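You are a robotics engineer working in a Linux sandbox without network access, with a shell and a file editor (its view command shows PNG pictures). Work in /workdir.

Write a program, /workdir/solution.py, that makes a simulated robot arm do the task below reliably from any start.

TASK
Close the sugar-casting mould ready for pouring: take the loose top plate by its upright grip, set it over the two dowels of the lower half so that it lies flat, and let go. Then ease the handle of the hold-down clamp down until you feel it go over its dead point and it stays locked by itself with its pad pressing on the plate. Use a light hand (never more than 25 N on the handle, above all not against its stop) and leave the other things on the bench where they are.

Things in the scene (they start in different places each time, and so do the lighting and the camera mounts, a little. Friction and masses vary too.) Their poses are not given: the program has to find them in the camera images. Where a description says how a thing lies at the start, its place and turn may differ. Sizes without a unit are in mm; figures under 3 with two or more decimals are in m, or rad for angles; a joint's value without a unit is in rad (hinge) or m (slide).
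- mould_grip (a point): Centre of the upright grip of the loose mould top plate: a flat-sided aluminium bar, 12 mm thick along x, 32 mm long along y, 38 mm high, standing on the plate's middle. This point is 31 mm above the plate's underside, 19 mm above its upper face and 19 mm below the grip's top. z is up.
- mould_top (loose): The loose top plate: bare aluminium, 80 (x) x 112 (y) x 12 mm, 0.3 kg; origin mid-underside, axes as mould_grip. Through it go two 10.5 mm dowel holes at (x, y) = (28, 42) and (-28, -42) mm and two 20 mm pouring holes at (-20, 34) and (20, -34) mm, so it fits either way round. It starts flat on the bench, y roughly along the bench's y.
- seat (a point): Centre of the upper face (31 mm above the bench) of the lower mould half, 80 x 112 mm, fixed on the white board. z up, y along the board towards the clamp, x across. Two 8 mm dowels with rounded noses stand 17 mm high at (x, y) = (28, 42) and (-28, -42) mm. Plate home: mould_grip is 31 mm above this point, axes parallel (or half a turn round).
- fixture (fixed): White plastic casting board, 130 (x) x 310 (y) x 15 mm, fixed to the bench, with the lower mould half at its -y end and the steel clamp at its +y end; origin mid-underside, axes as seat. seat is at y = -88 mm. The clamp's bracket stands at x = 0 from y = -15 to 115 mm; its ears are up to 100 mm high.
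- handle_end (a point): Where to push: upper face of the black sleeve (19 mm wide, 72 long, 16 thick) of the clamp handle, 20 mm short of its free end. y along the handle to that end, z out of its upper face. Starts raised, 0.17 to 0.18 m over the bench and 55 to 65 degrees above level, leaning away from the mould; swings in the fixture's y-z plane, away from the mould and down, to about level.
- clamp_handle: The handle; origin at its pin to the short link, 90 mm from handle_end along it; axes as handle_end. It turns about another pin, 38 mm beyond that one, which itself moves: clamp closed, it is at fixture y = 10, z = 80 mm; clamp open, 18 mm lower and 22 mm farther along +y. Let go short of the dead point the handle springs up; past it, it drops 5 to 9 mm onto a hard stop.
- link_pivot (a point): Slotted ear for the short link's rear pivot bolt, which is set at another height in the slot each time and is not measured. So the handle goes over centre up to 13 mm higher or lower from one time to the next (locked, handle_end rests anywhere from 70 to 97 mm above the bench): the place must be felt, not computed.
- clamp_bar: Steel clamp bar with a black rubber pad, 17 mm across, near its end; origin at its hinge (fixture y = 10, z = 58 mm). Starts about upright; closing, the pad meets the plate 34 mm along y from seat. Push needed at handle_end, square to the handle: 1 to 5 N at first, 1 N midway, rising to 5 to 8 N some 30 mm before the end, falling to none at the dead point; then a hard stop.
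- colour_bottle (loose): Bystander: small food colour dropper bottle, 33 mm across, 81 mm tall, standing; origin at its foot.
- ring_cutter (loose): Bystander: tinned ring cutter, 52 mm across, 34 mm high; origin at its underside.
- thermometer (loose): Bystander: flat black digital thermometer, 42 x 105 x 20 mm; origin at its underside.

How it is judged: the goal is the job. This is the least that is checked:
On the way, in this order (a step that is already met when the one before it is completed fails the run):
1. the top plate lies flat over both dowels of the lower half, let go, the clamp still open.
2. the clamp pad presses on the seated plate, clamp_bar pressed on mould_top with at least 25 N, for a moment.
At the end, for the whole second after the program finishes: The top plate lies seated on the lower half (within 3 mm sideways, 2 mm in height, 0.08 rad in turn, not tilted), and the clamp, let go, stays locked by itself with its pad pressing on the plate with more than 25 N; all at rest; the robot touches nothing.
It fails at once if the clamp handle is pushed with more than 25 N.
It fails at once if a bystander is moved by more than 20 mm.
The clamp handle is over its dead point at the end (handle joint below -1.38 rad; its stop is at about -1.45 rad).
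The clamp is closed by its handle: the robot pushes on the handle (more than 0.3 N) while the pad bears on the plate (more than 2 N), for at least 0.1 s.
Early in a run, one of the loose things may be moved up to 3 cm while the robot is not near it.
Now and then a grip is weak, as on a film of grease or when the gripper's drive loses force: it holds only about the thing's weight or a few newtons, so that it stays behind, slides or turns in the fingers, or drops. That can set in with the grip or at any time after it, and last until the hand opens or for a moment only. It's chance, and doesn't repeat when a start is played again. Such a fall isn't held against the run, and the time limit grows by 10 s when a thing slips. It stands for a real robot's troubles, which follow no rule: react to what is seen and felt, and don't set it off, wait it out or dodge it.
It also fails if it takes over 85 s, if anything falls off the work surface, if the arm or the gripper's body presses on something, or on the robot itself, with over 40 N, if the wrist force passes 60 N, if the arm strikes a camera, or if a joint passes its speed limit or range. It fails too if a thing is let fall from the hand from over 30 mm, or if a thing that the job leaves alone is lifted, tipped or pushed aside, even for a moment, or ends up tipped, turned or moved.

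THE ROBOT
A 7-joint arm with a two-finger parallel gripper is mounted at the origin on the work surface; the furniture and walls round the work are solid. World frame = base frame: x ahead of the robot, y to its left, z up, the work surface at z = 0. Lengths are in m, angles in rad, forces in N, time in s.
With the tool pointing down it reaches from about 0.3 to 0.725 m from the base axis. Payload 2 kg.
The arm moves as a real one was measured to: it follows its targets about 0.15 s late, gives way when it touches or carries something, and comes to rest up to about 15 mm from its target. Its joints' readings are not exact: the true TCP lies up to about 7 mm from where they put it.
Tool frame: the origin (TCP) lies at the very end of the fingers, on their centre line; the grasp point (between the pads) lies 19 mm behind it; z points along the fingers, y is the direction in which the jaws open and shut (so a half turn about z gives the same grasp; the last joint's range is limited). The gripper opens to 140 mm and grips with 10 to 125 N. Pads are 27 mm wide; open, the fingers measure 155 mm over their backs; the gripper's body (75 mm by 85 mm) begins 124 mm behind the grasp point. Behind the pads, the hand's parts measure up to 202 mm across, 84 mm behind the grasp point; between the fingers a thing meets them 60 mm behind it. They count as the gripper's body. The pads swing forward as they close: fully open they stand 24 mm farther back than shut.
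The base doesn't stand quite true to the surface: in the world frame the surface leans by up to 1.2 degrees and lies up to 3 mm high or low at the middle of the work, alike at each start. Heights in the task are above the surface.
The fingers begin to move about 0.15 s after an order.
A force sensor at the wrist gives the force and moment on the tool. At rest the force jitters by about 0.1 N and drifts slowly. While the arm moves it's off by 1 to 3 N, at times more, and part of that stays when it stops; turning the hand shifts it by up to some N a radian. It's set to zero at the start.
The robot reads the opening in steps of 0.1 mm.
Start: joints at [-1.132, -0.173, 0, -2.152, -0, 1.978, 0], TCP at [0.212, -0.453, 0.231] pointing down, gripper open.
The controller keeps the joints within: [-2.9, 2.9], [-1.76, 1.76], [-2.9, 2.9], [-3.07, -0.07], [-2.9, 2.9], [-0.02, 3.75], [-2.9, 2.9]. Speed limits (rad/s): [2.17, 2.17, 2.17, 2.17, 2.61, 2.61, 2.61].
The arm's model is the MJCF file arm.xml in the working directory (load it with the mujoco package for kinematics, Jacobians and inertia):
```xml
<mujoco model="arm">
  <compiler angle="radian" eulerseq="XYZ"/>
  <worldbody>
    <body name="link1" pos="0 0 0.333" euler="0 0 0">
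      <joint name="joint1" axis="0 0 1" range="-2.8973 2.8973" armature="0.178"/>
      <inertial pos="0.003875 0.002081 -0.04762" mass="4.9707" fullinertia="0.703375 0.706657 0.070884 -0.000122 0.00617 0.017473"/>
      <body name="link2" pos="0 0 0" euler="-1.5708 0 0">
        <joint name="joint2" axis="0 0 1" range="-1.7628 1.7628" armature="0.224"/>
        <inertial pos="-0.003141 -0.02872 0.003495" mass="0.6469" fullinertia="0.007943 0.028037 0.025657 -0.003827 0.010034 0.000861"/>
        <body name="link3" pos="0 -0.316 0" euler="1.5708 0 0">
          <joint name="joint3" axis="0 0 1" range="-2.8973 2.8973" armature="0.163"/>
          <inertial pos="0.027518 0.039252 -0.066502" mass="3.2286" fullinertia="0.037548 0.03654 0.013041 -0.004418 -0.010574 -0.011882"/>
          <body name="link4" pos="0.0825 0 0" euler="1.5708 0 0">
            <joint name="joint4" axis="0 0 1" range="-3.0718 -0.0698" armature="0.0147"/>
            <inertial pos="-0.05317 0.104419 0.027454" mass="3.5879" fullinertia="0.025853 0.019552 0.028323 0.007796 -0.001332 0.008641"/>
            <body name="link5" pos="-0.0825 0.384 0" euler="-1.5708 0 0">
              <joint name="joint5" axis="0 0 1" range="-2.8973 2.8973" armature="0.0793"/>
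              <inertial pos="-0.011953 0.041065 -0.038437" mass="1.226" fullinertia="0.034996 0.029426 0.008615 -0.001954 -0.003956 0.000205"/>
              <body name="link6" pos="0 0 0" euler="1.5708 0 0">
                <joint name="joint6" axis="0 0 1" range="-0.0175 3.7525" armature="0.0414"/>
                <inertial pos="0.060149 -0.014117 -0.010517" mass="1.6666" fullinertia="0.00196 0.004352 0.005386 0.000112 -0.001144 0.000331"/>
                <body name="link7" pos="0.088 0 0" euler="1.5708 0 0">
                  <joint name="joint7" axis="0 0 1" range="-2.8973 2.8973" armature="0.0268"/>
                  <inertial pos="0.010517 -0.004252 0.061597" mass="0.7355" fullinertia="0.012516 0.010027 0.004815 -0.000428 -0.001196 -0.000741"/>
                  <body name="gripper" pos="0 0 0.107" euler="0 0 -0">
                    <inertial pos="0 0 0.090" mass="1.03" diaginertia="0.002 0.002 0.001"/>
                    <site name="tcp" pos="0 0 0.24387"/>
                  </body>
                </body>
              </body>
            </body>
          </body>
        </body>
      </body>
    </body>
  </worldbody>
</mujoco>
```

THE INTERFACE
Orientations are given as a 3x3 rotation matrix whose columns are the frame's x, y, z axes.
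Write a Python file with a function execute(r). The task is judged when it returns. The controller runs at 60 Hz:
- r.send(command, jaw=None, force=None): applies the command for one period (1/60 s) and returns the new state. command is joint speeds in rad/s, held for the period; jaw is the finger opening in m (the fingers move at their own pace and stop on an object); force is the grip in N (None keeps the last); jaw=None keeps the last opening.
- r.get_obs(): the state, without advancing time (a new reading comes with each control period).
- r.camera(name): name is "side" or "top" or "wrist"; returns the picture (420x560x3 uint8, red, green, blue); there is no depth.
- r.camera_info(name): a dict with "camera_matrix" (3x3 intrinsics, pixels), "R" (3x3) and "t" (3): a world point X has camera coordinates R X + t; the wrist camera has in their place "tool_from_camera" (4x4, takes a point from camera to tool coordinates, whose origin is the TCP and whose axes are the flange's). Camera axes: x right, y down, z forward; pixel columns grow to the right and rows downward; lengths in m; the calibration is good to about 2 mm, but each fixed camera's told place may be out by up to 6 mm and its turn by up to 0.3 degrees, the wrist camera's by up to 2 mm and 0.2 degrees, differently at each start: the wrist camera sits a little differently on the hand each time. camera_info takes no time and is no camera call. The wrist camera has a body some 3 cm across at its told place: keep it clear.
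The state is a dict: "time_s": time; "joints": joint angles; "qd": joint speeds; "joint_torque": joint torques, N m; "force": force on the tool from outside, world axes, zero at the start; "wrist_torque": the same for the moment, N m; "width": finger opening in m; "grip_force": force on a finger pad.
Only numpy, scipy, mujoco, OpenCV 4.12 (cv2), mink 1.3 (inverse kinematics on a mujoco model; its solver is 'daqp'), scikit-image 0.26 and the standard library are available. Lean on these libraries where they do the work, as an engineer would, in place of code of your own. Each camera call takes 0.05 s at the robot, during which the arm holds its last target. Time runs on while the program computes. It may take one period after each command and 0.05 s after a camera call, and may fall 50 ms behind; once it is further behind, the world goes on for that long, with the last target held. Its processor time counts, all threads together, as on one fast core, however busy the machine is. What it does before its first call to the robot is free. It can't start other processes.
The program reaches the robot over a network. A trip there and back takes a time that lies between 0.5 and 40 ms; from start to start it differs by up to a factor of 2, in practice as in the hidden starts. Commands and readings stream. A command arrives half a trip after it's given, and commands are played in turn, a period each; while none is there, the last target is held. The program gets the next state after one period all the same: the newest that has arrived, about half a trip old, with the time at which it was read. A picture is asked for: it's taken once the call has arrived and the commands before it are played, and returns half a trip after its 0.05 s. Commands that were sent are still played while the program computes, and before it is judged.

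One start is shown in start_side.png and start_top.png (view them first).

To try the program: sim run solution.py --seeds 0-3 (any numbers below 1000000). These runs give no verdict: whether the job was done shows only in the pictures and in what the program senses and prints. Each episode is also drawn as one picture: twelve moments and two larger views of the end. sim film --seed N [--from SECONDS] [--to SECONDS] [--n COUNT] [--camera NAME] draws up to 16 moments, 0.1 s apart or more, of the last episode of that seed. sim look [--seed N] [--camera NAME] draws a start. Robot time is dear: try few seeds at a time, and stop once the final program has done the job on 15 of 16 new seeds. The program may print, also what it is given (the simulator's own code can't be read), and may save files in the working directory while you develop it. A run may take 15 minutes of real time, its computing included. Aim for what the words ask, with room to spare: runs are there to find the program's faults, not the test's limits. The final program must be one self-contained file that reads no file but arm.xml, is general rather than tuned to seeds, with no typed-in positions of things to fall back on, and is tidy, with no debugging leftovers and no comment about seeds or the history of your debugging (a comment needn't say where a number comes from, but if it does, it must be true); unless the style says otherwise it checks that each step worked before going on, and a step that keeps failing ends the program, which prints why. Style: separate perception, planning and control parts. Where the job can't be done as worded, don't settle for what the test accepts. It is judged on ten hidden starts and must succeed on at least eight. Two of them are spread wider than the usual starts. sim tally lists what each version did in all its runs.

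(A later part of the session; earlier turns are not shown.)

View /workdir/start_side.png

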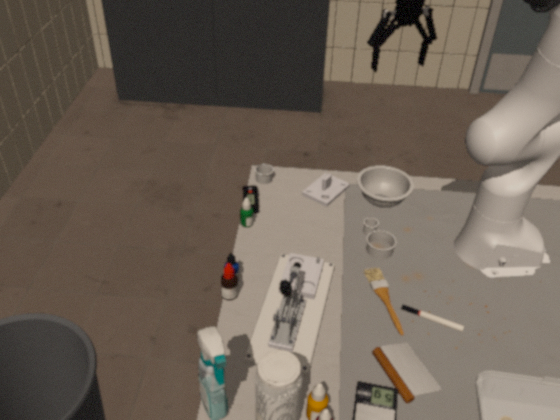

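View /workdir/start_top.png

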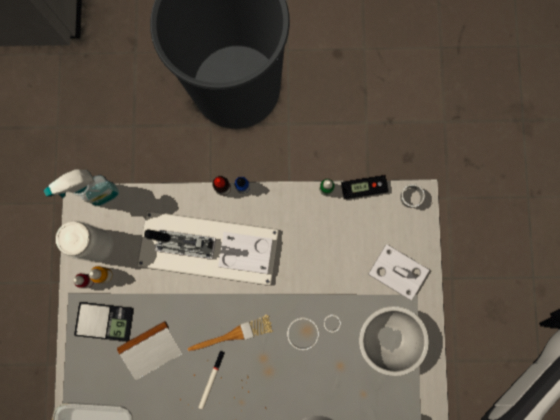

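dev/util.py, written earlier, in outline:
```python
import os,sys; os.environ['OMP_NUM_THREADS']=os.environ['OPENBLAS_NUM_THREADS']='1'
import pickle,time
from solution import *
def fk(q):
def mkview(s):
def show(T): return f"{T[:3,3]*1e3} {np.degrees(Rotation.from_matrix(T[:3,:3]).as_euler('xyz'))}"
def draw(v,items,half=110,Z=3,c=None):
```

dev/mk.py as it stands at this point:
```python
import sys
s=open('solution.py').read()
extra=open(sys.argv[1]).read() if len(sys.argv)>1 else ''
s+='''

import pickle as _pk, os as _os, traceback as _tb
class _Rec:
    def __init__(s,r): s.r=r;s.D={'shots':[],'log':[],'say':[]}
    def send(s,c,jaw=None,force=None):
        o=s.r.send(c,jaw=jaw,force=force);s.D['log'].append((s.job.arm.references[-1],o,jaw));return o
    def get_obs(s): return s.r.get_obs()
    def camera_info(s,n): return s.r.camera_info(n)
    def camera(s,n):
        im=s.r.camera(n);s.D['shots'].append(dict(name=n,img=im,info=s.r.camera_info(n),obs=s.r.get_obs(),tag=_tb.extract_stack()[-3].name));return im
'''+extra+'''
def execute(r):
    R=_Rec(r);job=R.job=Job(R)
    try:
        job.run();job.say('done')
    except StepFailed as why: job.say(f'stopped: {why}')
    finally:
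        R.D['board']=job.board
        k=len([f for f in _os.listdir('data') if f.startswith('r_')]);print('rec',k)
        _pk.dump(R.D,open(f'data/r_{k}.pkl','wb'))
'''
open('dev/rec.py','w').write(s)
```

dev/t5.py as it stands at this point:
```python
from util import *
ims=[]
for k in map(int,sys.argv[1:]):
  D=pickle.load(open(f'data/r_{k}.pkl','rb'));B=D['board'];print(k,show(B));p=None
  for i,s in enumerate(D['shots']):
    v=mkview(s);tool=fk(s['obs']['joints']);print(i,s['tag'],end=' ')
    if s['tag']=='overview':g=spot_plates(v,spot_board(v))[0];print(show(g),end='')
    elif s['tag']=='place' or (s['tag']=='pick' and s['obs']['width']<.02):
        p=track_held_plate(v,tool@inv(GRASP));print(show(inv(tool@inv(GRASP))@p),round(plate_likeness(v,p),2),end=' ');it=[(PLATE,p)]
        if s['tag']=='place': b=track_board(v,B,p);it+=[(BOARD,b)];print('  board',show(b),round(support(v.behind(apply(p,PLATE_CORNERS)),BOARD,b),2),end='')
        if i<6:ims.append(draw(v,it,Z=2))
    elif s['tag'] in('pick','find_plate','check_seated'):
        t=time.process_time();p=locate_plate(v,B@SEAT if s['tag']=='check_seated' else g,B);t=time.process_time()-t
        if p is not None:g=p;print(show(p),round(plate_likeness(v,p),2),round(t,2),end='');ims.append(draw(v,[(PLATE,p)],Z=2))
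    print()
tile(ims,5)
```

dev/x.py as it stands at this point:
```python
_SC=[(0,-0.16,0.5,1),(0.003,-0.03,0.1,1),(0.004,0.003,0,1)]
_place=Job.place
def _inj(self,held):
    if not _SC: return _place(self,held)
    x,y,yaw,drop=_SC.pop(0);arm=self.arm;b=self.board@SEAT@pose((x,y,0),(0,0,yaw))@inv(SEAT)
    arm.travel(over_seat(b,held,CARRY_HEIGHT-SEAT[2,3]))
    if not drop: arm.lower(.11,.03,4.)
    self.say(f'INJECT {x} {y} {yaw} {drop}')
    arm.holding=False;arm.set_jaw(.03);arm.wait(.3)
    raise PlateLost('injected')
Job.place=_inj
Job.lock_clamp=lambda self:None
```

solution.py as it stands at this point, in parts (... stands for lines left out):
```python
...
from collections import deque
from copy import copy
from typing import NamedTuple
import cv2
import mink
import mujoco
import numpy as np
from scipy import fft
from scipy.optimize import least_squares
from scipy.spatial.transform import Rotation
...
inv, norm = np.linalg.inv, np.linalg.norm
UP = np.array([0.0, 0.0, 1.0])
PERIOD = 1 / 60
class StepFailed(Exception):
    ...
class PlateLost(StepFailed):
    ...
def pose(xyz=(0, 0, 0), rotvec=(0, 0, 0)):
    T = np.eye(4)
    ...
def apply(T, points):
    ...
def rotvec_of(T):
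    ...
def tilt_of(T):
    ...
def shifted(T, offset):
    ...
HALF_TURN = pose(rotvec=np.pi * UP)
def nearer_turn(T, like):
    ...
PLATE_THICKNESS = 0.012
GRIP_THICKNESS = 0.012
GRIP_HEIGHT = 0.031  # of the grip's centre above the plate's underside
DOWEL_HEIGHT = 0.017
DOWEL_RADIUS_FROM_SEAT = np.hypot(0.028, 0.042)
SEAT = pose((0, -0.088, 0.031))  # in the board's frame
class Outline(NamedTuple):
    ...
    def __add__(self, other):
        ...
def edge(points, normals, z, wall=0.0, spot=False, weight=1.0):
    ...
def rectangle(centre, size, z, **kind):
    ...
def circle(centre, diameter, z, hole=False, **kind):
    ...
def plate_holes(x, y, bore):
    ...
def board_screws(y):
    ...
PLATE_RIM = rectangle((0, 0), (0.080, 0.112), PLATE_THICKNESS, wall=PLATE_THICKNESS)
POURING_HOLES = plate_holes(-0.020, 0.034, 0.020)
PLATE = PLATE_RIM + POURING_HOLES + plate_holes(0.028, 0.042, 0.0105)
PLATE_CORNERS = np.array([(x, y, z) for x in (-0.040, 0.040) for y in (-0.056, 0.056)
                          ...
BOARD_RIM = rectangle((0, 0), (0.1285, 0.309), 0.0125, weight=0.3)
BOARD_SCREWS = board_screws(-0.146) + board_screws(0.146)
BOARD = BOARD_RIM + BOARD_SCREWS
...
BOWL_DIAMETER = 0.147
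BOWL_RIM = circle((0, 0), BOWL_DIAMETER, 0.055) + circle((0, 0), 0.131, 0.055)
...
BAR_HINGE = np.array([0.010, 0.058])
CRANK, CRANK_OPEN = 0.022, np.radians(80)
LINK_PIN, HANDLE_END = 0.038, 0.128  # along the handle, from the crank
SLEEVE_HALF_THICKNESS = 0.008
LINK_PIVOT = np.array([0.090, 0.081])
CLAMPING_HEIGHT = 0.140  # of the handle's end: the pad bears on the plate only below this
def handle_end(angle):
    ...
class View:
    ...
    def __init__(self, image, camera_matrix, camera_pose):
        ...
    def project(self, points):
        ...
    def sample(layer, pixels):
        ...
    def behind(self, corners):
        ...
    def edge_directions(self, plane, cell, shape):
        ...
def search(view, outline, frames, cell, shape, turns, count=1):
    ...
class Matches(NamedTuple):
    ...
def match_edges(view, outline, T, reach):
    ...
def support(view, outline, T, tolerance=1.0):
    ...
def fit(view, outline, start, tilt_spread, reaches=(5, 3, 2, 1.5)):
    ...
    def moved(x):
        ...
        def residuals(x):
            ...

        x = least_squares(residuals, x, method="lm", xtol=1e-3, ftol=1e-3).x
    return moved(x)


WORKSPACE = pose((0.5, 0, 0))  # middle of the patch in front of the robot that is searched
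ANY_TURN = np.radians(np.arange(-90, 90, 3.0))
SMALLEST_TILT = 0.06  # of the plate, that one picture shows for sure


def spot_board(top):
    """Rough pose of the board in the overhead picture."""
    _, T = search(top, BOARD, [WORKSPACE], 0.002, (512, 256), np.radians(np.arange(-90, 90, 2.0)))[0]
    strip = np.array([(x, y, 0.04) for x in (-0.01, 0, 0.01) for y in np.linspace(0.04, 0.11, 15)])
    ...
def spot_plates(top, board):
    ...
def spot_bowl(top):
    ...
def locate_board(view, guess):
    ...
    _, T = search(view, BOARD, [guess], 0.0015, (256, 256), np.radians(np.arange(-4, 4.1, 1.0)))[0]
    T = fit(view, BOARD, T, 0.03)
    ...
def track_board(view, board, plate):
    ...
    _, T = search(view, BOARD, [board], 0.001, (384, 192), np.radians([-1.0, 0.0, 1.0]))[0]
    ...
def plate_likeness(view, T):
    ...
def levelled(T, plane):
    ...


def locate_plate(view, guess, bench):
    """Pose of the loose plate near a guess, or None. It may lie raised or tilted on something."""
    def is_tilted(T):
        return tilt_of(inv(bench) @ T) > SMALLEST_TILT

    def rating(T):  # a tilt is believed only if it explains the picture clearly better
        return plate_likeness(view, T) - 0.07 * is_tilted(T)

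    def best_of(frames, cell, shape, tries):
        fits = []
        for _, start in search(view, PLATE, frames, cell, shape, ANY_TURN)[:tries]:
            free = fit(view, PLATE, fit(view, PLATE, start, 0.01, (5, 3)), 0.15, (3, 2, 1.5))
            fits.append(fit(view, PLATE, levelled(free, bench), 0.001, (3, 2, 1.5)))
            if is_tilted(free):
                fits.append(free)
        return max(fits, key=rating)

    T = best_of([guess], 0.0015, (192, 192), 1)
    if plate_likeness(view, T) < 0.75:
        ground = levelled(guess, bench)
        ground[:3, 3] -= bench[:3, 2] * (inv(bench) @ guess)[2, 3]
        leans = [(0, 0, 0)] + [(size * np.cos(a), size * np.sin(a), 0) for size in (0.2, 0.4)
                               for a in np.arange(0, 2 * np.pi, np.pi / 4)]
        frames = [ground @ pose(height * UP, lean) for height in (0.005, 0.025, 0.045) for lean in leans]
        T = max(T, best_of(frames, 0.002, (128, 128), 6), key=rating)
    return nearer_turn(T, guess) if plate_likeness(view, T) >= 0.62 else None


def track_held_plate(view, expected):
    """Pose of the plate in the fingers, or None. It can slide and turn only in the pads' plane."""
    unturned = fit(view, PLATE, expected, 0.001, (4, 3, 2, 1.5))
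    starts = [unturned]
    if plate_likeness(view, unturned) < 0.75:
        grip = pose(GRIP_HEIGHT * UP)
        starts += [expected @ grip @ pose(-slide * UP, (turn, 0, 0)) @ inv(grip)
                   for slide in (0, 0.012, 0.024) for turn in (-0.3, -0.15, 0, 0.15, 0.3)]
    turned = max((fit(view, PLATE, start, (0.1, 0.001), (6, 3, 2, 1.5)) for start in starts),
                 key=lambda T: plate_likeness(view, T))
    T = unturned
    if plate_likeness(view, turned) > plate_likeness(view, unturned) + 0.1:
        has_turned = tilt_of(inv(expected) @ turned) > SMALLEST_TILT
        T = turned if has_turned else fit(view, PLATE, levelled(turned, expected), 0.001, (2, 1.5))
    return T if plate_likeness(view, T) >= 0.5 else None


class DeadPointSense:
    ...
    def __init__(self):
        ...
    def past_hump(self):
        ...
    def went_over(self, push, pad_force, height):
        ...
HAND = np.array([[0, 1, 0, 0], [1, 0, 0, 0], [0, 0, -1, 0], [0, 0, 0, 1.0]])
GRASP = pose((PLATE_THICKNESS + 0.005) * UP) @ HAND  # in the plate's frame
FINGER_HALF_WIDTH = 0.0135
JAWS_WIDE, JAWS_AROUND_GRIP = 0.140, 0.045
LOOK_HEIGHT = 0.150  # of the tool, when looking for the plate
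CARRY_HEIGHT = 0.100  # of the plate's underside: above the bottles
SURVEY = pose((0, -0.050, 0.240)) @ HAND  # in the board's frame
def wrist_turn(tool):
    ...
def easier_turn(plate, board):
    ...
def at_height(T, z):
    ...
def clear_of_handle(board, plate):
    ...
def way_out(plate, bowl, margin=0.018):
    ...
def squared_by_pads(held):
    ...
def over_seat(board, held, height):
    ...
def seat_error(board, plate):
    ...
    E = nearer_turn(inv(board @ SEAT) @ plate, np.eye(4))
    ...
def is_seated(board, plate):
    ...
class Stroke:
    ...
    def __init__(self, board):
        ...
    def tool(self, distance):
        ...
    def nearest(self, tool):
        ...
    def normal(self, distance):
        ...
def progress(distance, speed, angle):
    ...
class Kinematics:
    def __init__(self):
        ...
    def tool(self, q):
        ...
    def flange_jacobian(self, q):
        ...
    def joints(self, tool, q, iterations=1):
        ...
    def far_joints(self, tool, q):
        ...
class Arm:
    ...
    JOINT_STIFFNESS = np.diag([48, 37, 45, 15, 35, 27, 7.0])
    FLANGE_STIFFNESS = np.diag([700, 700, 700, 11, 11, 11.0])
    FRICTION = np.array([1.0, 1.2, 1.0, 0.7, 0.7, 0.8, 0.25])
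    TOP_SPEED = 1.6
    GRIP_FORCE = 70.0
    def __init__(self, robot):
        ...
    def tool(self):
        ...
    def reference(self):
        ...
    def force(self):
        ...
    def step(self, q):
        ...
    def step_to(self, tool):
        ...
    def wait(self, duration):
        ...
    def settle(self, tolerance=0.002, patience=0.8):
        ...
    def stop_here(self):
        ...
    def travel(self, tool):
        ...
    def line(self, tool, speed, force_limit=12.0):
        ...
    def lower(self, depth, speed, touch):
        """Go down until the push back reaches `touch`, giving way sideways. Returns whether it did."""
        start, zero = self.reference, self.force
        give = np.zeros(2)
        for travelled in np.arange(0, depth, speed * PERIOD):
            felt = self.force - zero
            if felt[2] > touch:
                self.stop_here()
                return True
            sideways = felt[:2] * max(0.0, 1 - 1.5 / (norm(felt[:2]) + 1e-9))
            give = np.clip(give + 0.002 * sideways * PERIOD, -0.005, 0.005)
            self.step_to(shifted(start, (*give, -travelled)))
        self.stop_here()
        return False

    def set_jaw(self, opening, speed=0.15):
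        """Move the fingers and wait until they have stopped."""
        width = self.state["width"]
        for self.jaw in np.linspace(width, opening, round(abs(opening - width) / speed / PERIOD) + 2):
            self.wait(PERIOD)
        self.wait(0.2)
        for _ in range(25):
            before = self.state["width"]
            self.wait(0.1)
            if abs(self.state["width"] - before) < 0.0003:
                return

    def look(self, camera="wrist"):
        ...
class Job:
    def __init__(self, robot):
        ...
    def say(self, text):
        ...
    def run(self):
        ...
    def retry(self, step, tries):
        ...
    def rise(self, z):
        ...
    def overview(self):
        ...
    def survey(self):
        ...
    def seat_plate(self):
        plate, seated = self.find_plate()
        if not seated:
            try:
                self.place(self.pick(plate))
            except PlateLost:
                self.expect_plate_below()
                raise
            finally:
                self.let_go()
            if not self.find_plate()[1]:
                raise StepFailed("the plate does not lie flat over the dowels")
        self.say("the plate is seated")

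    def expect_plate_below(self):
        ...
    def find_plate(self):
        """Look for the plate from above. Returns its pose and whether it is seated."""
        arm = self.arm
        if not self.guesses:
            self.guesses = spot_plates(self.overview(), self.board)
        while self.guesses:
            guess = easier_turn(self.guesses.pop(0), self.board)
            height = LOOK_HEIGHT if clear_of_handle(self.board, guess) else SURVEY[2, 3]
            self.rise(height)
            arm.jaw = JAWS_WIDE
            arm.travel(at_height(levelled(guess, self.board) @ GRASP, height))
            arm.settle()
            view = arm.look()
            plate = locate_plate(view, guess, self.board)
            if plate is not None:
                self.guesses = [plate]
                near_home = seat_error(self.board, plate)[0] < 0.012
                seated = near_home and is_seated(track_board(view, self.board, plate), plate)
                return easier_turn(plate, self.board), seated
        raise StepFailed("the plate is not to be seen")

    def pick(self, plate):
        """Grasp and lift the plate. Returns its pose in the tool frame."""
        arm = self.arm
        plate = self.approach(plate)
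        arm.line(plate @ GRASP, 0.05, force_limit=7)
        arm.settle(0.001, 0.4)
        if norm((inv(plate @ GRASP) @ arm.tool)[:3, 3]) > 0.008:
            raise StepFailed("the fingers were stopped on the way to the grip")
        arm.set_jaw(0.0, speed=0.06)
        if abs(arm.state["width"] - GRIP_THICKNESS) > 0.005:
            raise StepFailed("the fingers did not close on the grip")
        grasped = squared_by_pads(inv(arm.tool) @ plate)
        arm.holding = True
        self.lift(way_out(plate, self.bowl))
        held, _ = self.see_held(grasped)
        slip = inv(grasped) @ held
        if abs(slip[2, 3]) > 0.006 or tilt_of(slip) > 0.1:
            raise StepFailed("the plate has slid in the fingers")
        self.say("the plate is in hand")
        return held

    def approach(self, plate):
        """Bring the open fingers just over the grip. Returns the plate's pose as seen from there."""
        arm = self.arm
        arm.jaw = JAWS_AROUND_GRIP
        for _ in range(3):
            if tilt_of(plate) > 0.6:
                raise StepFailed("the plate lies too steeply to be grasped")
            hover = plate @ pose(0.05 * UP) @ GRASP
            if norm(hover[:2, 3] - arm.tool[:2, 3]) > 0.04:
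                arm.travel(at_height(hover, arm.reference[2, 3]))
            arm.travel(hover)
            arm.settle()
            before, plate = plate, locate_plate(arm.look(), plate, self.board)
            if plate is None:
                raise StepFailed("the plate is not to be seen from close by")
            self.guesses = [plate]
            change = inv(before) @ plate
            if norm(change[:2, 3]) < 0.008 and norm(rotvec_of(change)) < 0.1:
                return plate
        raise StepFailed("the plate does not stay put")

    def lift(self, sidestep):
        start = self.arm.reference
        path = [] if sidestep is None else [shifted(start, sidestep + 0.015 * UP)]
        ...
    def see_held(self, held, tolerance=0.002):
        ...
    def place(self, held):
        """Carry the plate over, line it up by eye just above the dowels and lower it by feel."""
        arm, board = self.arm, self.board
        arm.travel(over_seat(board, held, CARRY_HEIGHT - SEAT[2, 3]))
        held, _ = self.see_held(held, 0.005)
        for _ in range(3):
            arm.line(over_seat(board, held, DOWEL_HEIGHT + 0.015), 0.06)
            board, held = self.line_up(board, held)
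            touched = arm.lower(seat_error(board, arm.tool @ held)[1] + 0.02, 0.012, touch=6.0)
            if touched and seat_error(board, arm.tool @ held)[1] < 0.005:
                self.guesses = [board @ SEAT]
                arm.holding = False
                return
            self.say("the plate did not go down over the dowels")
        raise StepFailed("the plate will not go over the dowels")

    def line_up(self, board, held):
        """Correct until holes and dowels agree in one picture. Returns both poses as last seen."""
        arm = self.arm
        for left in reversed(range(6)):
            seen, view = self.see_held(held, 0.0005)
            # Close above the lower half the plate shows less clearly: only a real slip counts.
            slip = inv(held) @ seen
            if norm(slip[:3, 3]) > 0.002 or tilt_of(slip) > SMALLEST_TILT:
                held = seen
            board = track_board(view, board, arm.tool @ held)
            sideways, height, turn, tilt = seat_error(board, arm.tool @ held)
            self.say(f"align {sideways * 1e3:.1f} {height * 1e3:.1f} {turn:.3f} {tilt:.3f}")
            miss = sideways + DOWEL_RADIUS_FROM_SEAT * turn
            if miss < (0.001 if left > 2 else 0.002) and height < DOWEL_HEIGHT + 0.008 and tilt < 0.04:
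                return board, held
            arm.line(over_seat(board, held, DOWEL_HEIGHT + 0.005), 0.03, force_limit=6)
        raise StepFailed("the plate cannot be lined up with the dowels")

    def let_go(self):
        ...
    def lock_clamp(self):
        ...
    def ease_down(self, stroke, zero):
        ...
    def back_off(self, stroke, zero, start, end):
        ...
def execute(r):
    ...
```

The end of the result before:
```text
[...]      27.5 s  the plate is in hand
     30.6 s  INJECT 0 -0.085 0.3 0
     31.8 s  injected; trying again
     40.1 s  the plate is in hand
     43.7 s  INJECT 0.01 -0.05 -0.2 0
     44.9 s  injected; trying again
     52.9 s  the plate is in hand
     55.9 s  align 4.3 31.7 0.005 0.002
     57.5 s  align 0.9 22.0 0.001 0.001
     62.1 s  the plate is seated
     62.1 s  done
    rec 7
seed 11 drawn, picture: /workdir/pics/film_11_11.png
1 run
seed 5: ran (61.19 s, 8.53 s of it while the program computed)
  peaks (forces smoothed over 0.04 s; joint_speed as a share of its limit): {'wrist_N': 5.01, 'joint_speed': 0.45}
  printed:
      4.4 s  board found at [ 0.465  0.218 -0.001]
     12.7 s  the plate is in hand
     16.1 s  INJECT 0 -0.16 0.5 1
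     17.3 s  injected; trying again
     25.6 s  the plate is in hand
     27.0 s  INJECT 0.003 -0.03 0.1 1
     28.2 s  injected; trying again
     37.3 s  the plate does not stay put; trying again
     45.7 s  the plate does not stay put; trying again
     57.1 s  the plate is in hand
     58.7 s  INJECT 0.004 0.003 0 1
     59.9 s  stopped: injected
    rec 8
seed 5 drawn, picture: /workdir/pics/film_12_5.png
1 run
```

```bash
cd /workdir; cat > dev/t9.py <<'E'
from util import *
ims=[]
for k in map(int,sys.argv[1:]):
  D=pickle.load(open(f'data/r_{k}.pkl','rb'));B=D['board'];print(k,show(B));p=None;g=None
  for i,s in enumerate(D['shots']):
    v=mkview(s);tool=fk(s['obs']['joints']);print(i,s['tag'],round(s['obs']['time_s'],1),end=' ')
    if s['tag']=='see_held':
        p=track_held_plate(v,tool@inv(GRASP))
        if p is not None:print(show(inv(tool@inv(GRASP))@p),round(plate_likeness(v,p),2),end=' ')
    elif s['tag'] in('approach','find_plate'):
        if s['tag']=='find_plate':g=at_height(levelled(tool@inv(GRASP),B),0)
        t=time.process_time();p=locate_plate(v,g,B);t=time.process_time()-t
        if p is not None:g=p;print(show(inv(B@SEAT)@p),round(plate_likeness(v,p),2),round(t,2),end='')
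        if i>4:ims.append(cv2.putText(draw(v,[(PLATE,g)],Z=2,half=100),f'{k}.{i}',(5,25),0,.8,(0,255,255),2))
    print()
tile(ims,5)
E
python dev/t9.py 7 8
```

View /workdir/data/m.png

View /workdir/pics/film_12_5.png

```text
7 [441.94 178.69  -0.86] [ -0.86   0.36 -16.24]
0 overview 0.1 
1 survey 4.4 
2 find_plate 6.8 [  22.73 -291.17  -34.35] [ -0.    -0.   -90.49] 0.89 0.39
3 approach 8.4 [  23.72 -288.72  -33.97] [ -0.   -0.  -90.1] 0.89 0.08
4 see_held 13.4 [-1.66 -0.31 -0.07] [-0.01 -0.    0.  ] 0.95 
5 find_plate 20.4 [10.63 -4.47  8.97] [9.97 0.58 5.8 ] 0.92 1.33
6 approach 23.7 [ 9.21 -2.82  8.06] [ 9.14 -0.25  5.68] 0.91 0.09
7 see_held 27.5 [-1.29  1.98 -0.09] [0.   0.   0.16] 0.92 
8 find_plate 33.5 [   7.9  -118.54  -21.9 ] [0.01 0.   1.91] 0.96 0.09
9 approach 35.1 [   7.32 -115.32  -23.93] [7.79 0.3  1.96] 0.99 0.08
10 approach 36.1 [   5.89 -115.08  -24.32] [8.09 2.09 2.32] 0.99 0.08
11 see_held 40.1 [-0.99  2.03 -0.88] [-0.   -0.   -0.04] 0.92 
12 find_plate 46.6 [ 12.75 -51.28  -0.56] [ -0.01   0.   -11.91] 0.92 0.82
13 approach 49.1 [ 12.44 -49.66  -0.23] [ -0.     0.   -11.57] 0.89 0.09
14 see_held 52.9 [-1.6   1.17  0.21] [-0.    0.    0.04] 0.91 
15 see_held 54.1 [-1.61  1.4  -0.03] [0.   0.   0.11] 0.79 
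16 see_held 55.9 [-1.64  1.26  0.  ] [-0.    0.    0.15] 0.96 
17 see_held 57.5 [-1.64  1.25  0.04] [0.   0.   0.14] 0.94 
18 find_plate 62.1 [-0.52  1.73  0.34] [-0.    0.   -0.02] 0.96 0.9
8 [465.48 217.84  -1.16] [-0.91  0.18 -7.47]
0 overview 0.1 
1 survey 4.4 
2 find_plate 6.8 [   2.07 -200.19  -33.42] [ -0.    0.  -99.2] 0.98 0.09
3 approach 8.5 [   1.8  -197.41  -32.94] [  0.  -0. -99.] 0.82 0.11
4 see_held 12.7 [-1.27 -0.7  -0.01] [0. 0. 0.] 0.82 
5 find_plate 19.2 [   8.11 -162.54  -33.33] [ 0.    0.   29.32] 0.99 0.12
6 approach 20.8 [   8.12 -159.78  -33.45] [ 0.    0.   29.45] 0.99 0.12
7 see_held 25.6 [-1.49  1.82 -0.09] [ 0.    0.   -0.12] 0.91 
8 find_plate 29.6 [  29.7  -117.87  -24.29] [ 0.01 -0.    1.44] 0.9 0.13
9 approach 32.5 [  28.3  -116.56  -24.84] [ 7.5  -0.73  1.32] 0.99 0.13
10 approach 33.6 [  28.33 -116.6   -21.45] [ 7.83 -9.51  0.02] 0.84 1.0
11 approach 35.8 [  29.32 -112.64  -26.34] [ 13.79 -11.49  -0.82] 0.9 0.88
12 find_plate 39.6 [  28.28 -118.88  -24.66] [ 7.26 -0.31  1.24] 0.98 0.21
13 approach 41.2 [  26.42 -116.27  -23.43] [8.8  6.38 2.56] 0.76 0.14
14 approach 42.9 [  28.26 -113.78  -28.04] [ 8.58 -3.16  1.12] 0.9 0.98
15 approach 44.5 [  26.33 -115.92  -23.23] [8.47 3.34 2.1 ] 0.66 0.89
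16 find_plate 48.4 [  28.33 -118.91  -24.7 ] [ 7.49 -0.04  1.3 ] 0.98 0.09
17 approach 50.0 [  28.44 -117.13  -21.25] [ 7.69 -9.05 -0.  ] 0.84 0.96
18 approach 51.7 [  27.5  -114.87  -25.81] [9.1  0.22 1.88] 0.76 0.22
19 approach 53.1 [  26.66 -115.77  -24.32] [10.16  3.28  2.13] 0.79 0.11
20 see_held 57.1 [-0.64  0.01 -0.68] [-0.  -0.  -0.1] 0.72
```

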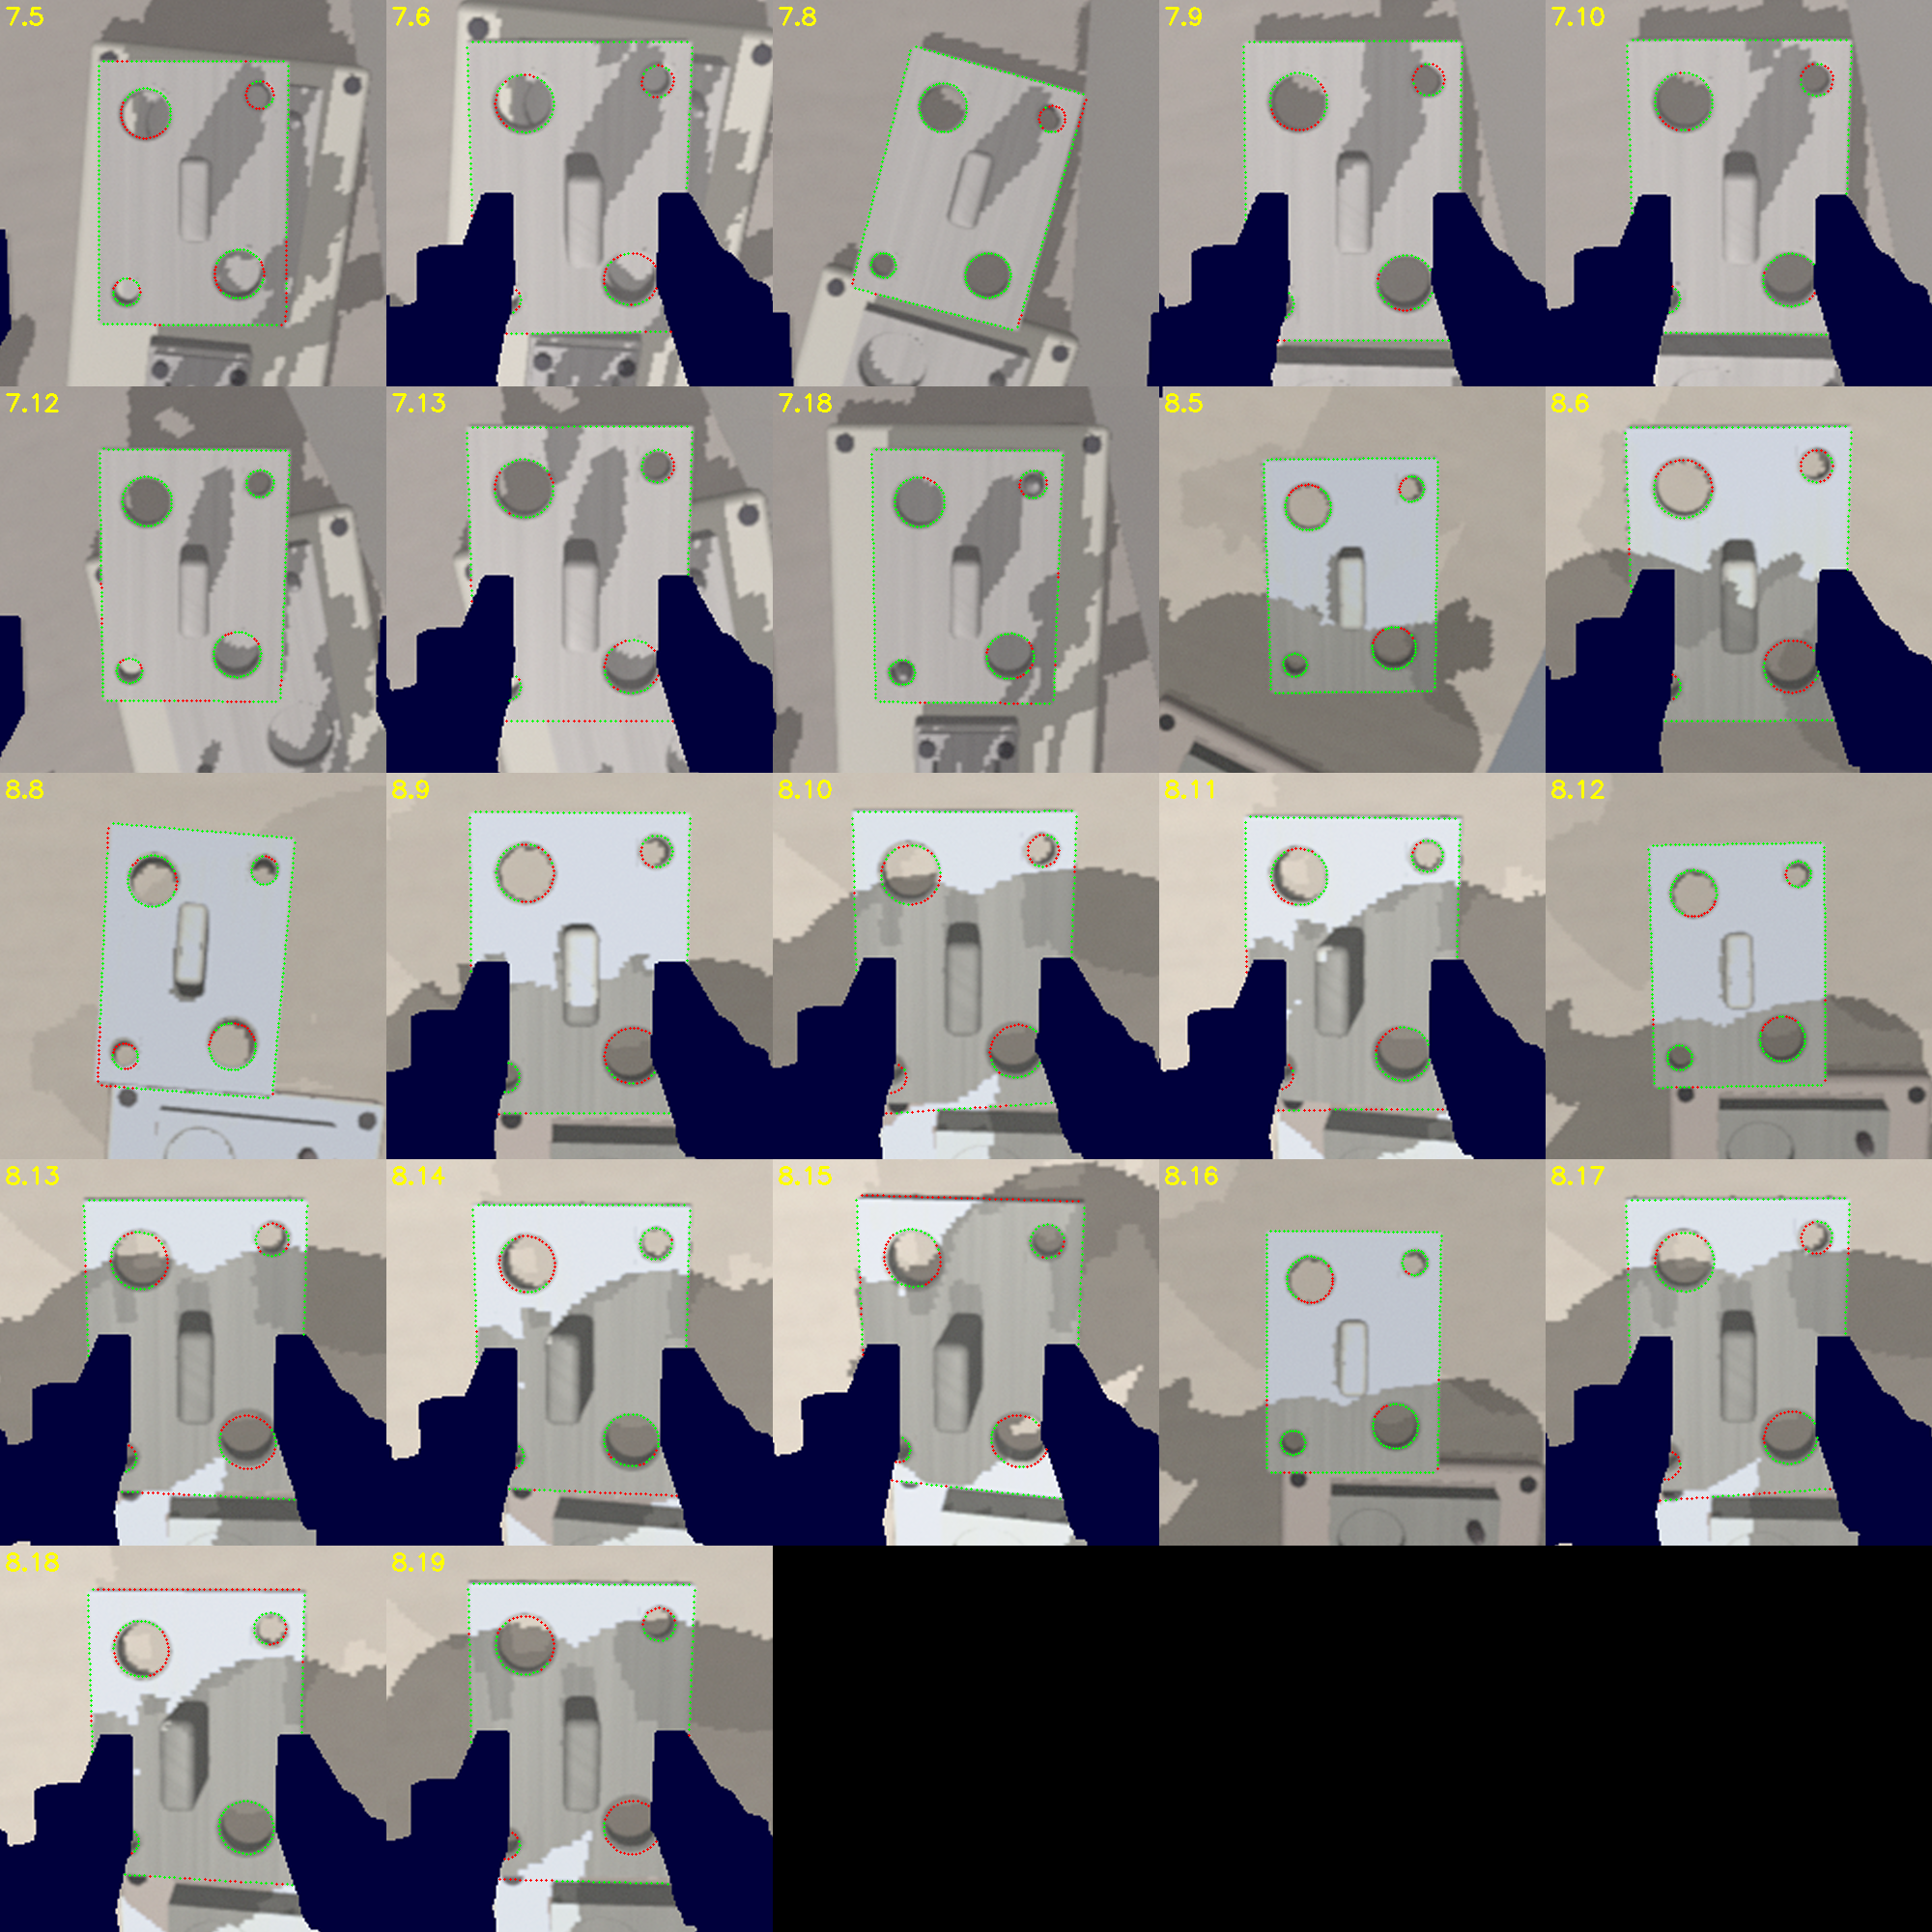

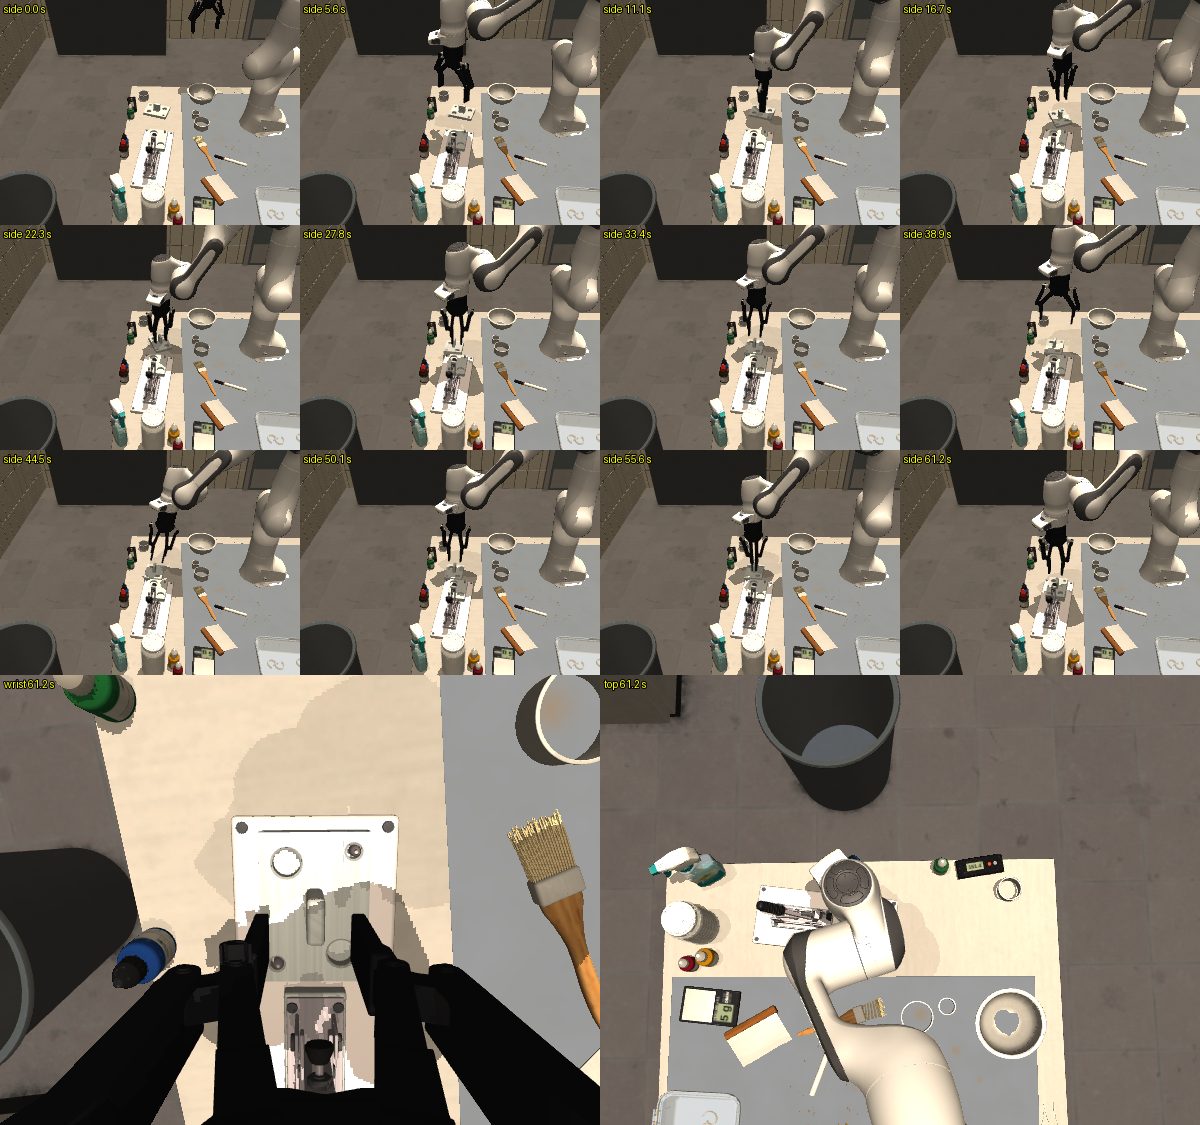

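```bash
cd /workdir; python - <<'E'
exec(open('dev/ed.py').read())
rep('''    def rating(T):  # a tilt is believed only if it explains the picture clearly better
        return plate_likeness(view, T) - 0.07 * is_tilted(T)
''','''    def rating(T):
        """Lying flat on the bench or on the lower half is likelier than anything else."""
        height = (inv(bench) @ T)[2, 3]
        borne = height < 0.005 or abs(height - SEAT[2, 3]) < 0.005
        return plate_likeness(view, T) + (0.0 if is_tilted(T) else 0.07 if borne else -0.03)
''')
rep('''plate_likeness(view, T) >= 0.62 else None

''','''plate_likeness(view, T) >= PLATE_SEEN else None


def relocate_plate(view, plate):
    """Pose of the plate, or None, from close by. The fingers hide too much to judge its tilt anew."""
    _, found = search(view, PLATE, [plate], 0.001, (256, 256), np.radians(np.arange(-30, 31, 2.0)))[0]
    T = max((fit(view, PLATE, start, 0.002) for start in (found, plate)),
            key=lambda T: plate_likeness(view, T))
    return T if plate_likeness(view, T) >= PLATE_SEEN else None

''')
rep("return T if plate_likeness(view, T) >= 0.5 else None","return T if plate_likeness(view, T) >= PLATE_SEEN else None")
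rep("SMALLEST_TILT = 0.06","PLATE_SEEN = 0.52  # the least likeness that counts as the plate\nSMALLEST_TILT = 0.06")
cut("        arm.jaw = JAWS_AROUND_GRIP\n        for","    def lift(",'''        if tilt_of(plate) > 0.6:
            raise StepFailed("the plate lies too steeply to be grasped")
        arm.jaw = JAWS_AROUND_GRIP
        for _ in range(3):
            hover = plate @ pose(0.05 * UP) @ GRASP
            if norm(hover[:2, 3] - arm.tool[:2, 3]) > 0.04:
                arm.travel(at_height(hover, arm.reference[2, 3]))
            arm.travel(hover)
            arm.settle()
            before, plate = plate, relocate_plate(arm.look(), plate)
            if plate is None:
                raise StepFailed("the plate is not to be seen from close by")
            self.guesses = [plate]
            change = inv(before) @ plate
            if norm(change[:2, 3]) < 0.008 and norm(rotvec_of(change)) < 0.1:
                return plate
        raise StepFailed("the plate does not stay put")

''')
rep("if abs(slip[2, 3]) > 0.006 or tilt_of(slip) > 0.1:","if abs(slip[2, 3]) > 0.008 or tilt_of(slip) > 0.3:")
save()
E
cat > dev/t10.py <<'E'
from util import *
import solution as S
from multiprocessing import Pool
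def f(k):
  D=pickle.load(open(f'data/r_{k}.pkl','rb'));B=D['board'];out=[]
  for i,s in enumerate(D['shots']):
    v=mkview(s);tool=fk(s['obs']['joints'])
    if s['tag']=='survey':
        S.PLATE_SEEN=0;out.append(f'{k} false {[round(float(plate_likeness(v,locate_plate(v,B@pose(o),B))),2) for o in((0,-.088,.031),(0,-.088,0),(0,.03,0),(-.17,-.1,0))]}');S.PLATE_SEEN=.52
    elif s['tag']=='find_plate' and k>6:
        g=locate_plate(v,at_height(levelled(tool@inv(GRASP),B),0),B);out.append(f'{k}.{i} find {show(inv(B@SEAT)@g)} {plate_likeness(v,g):.2f}')
    elif s['tag']=='approach' and k>6:
        g=relocate_plate(v,g);out.append(f'{k}.{i} close {show(inv(B@SEAT)@g)} {plate_likeness(v,g):.2f}')
  return out
for o in Pool(4).map(f,range(9)):print('\n'.join(o))
E
python dev/t10.py
```

```text
0 false [0.43, 0.43, 0.45, 0.26]
1 false [0.36, 0.36, 0.41, 0.21]
2 false [0.34, 0.34, 0.44, 0.22]
3 false [0.49, 0.49, 0.42, 0.24]
4 false [0.35, 0.35, 0.48, 0.4]
5 false [0.28, 0.22, 0.36, 0.28]
6 false [0.34, 0.4, 0.39, 0.24]
7 false [0.35, 0.35, 0.45, 0.36]
7.2 find [  22.73 -291.17  -34.35] [ -0.    -0.   -90.49] 0.89
7.3 close [  23.73 -288.72  -33.93] [ -0.01  -0.   -90.08] 0.89
7.5 find [10.63 -4.47  8.97] [9.97 0.58 5.8 ] 0.92
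7.6 close [ 9.06 -2.87  7.9 ] [9.95 0.56 5.91] 0.91
7.8 find [   7.72 -117.98  -23.25] [7.02 0.88 1.96] 0.99
7.9 close [   7.26 -115.41  -23.79] [7.04 0.87 2.03] 0.99
7.10 close [   6.15 -114.82  -24.32] [7.06 0.9  1.89] 0.90
7.12 find [ 12.75 -51.28  -0.56] [ -0.01   0.   -11.91] 0.92
7.13 close [ 12.44 -49.66  -0.24] [ -0.02   0.01 -11.57] 0.89
7.18 find [-0.52  1.73  0.34] [-0.    0.   -0.02] 0.96
8 false [0.25, 0.23, 0.47, 0.24]
8.2 find [   2.07 -200.19  -33.42] [ -0.    0.  -99.2] 0.98
8.3 close [   1.8  -197.41  -32.92] [  0.01  -0.   -98.98] 0.82
8.5 find [   8.11 -162.54  -33.33] [ 0.    0.   29.32] 0.99
8.6 close [   8.14 -159.78  -33.43] [ 0.01  0.   29.43] 0.99
8.8 find [  29.59 -117.61  -22.22] [5.92 0.93 1.29] 0.97
8.9 close [  28.16 -116.69  -24.72] [5.95 0.91 1.43] 0.98
8.10 close [  27.08 -115.88  -25.9 ] [5.98 0.88 1.66] 0.89
8.11 close [  26.59 -115.47  -23.37] [5.99 0.9  1.42] 0.83
8.12 find [  28.28 -118.88  -24.66] [ 7.26 -0.31  1.24] 0.98
8.13 close [  27.27 -116.24  -25.9 ] [ 7.26 -0.32  1.35] 0.91
8.14 close [  27.64 -113.99  -26.58] [ 7.28 -0.33  1.48] 0.89
8.15 close [  27.88 -113.53  -25.45] [ 7.3  -0.14  0.16] 0.54
8.16 find [  28.33 -118.91  -24.7 ] [ 7.49 -0.04  1.3 ] 0.98
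8.17 close [  27.27 -116.4   -25.9 ] [ 7.49 -0.05  1.35] 0.93
8.18 close [  27.63 -114.06  -26.58] [ 7.5  -0.08  1.66] 0.86
8.19 close [  27.08 -116.48  -25.82] [ 7.51 -0.05  1.45] 0.89
```

```bash
cd /workdir; python - <<'E'
exec(open('dev/ed.py').read())
rep("PLATE_SEEN = 0.52  # the least likeness that counts as the plate","PLATE_SEEN, HELD_PLATE_SEEN = 0.6, 0.5  # the least likeness that counts as the plate")
rep("""levelled(turned, expected), 0.001, (2, 1.5))
    return T if plate_likeness(view, T) >= PLATE_SEEN""","""levelled(turned, expected), 0.001, (2, 1.5))
    return T if plate_likeness(view, T) >= HELD_PLATE_SEEN""")
rep('''            self.say(f"align {sideways * 1e3:.1f} {height * 1e3:.1f} {turn:.3f} {tilt:.3f}")\n''','')
rep("touched = arm.lower(","arm.lower(");rep("if touched and seat_error","if seat_error")
rep('giving way sideways. Returns whether it did."""','giving way sideways."""')
rep("""            if felt[2] > touch:
                self.stop_here()
                return True
""","""            if felt[2] > touch:
                break
""")
rep("""-travelled)))
        self.stop_here()
        return False
""","""-travelled)))
        self.stop_here()
""")
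rep("""                near_home = seat_error(self.board, plate)[0] < 0.012
                seated = near_home and is_seated(track_board(view, self.board, plate), plate)
                return easier_turn(plate, self.board), seated
""","""                if seat_error(self.board, plate)[0] < 0.012:
                    self.board = track_board(view, self.board, plate)
                return easier_turn(plate, self.board), is_seated(self.board, plate)
""")
rep("""        width = self.state["width"]
        for self.jaw in np.linspace(width, opening, round(abs(opening - width) / speed / PERIOD) + 2):
""","""        width = self.state["width"]
        for jaw in np.linspace(width, opening, round(abs(opening - width) / speed / PERIOD) + 2):
            self.jaw = jaw
""")
save()
E
cat > dev/x.py <<'E'
_lu=Job.line_up;_n=[0,0]
def _l(self,board,held):
    b,h=_lu(self,board,held);_n[0]+=1
    if _n[0]==1: self.arm.line(shifted(self.arm.reference,(.005,.005,0)),.03);self.say('INJECT offset')
    return b,h
Job.line_up=_l
_wo=DeadPointSense.went_over
def _w(self,push,pad,h):
    r=_wo(self,push,pad,h)
    if _n[1]==0 and self.past_hump and push<2.5: _n[1]=1;print('INJECT early stop');return True
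    return r
DeadPointSense.went_over=_w
E
python dev/mk.py dev/x.py; cp dev/rec.py dev/a.py
cat > dev/x.py <<'E'
_st=Arm.step;_n=[0,0]
_SC=[(185,40),(110,5),(-1,0)]
def _s(self,q):
    if self.holding:
        _n[0]+=1;t,d=_SC[_n[1]]
        if _n[0]==t:print('INJECT open',self.state['time_s'],d)
        self.jaw=.016 if t<=_n[0]<t+d else 0.
        if t>0 and _n[0]>=t+d:_n[1]+=1;_n[0]=-10**6
    else:
        if _n[0]>0 and _SC[_n[1]][0]>0:_n[1]+=1
        _n[0]=0
    _st(self,q)
Arm.step=_s
E
python dev/mk.py dev/x.py; cp dev/rec.py dev/b.py; sim run dev/a.py --seeds 7; sim run dev/b.py --seeds 106
```

```text
seed 7: ran (43.05 s, 1.85 s of it while the program computed)
  peaks (forces smoothed over 0.04 s; joint_speed as a share of its limit): {'wrist_N': 7.2, 'joint_speed': 0.44}
  printed:
      4.6 s  board found at [0.482 0.263 0.   ]
     12.7 s  the plate is in hand
     18.5 s  INJECT offset
     19.4 s  the plate did not go down over the dowels
     28.5 s  the plate is seated
    INJECT early stop
     38.5 s  the handle went over at 101 mm, after a push of 6.9 N
     41.8 s  the handle stays down by itself
     41.8 s  done
    rec 9
seed 7 drawn, picture: /workdir/pics/film_13_7.png
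1 run
seed 106: ran (58.98 s, 3.96 s of it while the program computed)
  peaks (forces smoothed over 0.04 s; joint_speed as a share of its limit): {'wrist_N': 7.65, 'joint_speed': 0.41}
  printed:
      3.8 s  board found at [0.433 0.065 0.   ]
     11.6 s  the plate is in hand
    INJECT open 13.1667 40
     15.0 s  the plate slipped out of the fingers; trying again
     23.7 s  the plate is in hand
    INJECT open 24.1167 5
     25.0 s  the plate slipped out of the fingers; trying again
     33.1 s  the plate is in hand
     42.7 s  the plate is seated
     54.3 s  the handle went over at 86 mm, after a push of 7.3 N
     57.6 s  the handle stays down by itself
     57.6 s  done
    rec 10
seed 106 drawn, picture: /workdir/pics/film_14_106.png
1 run
```

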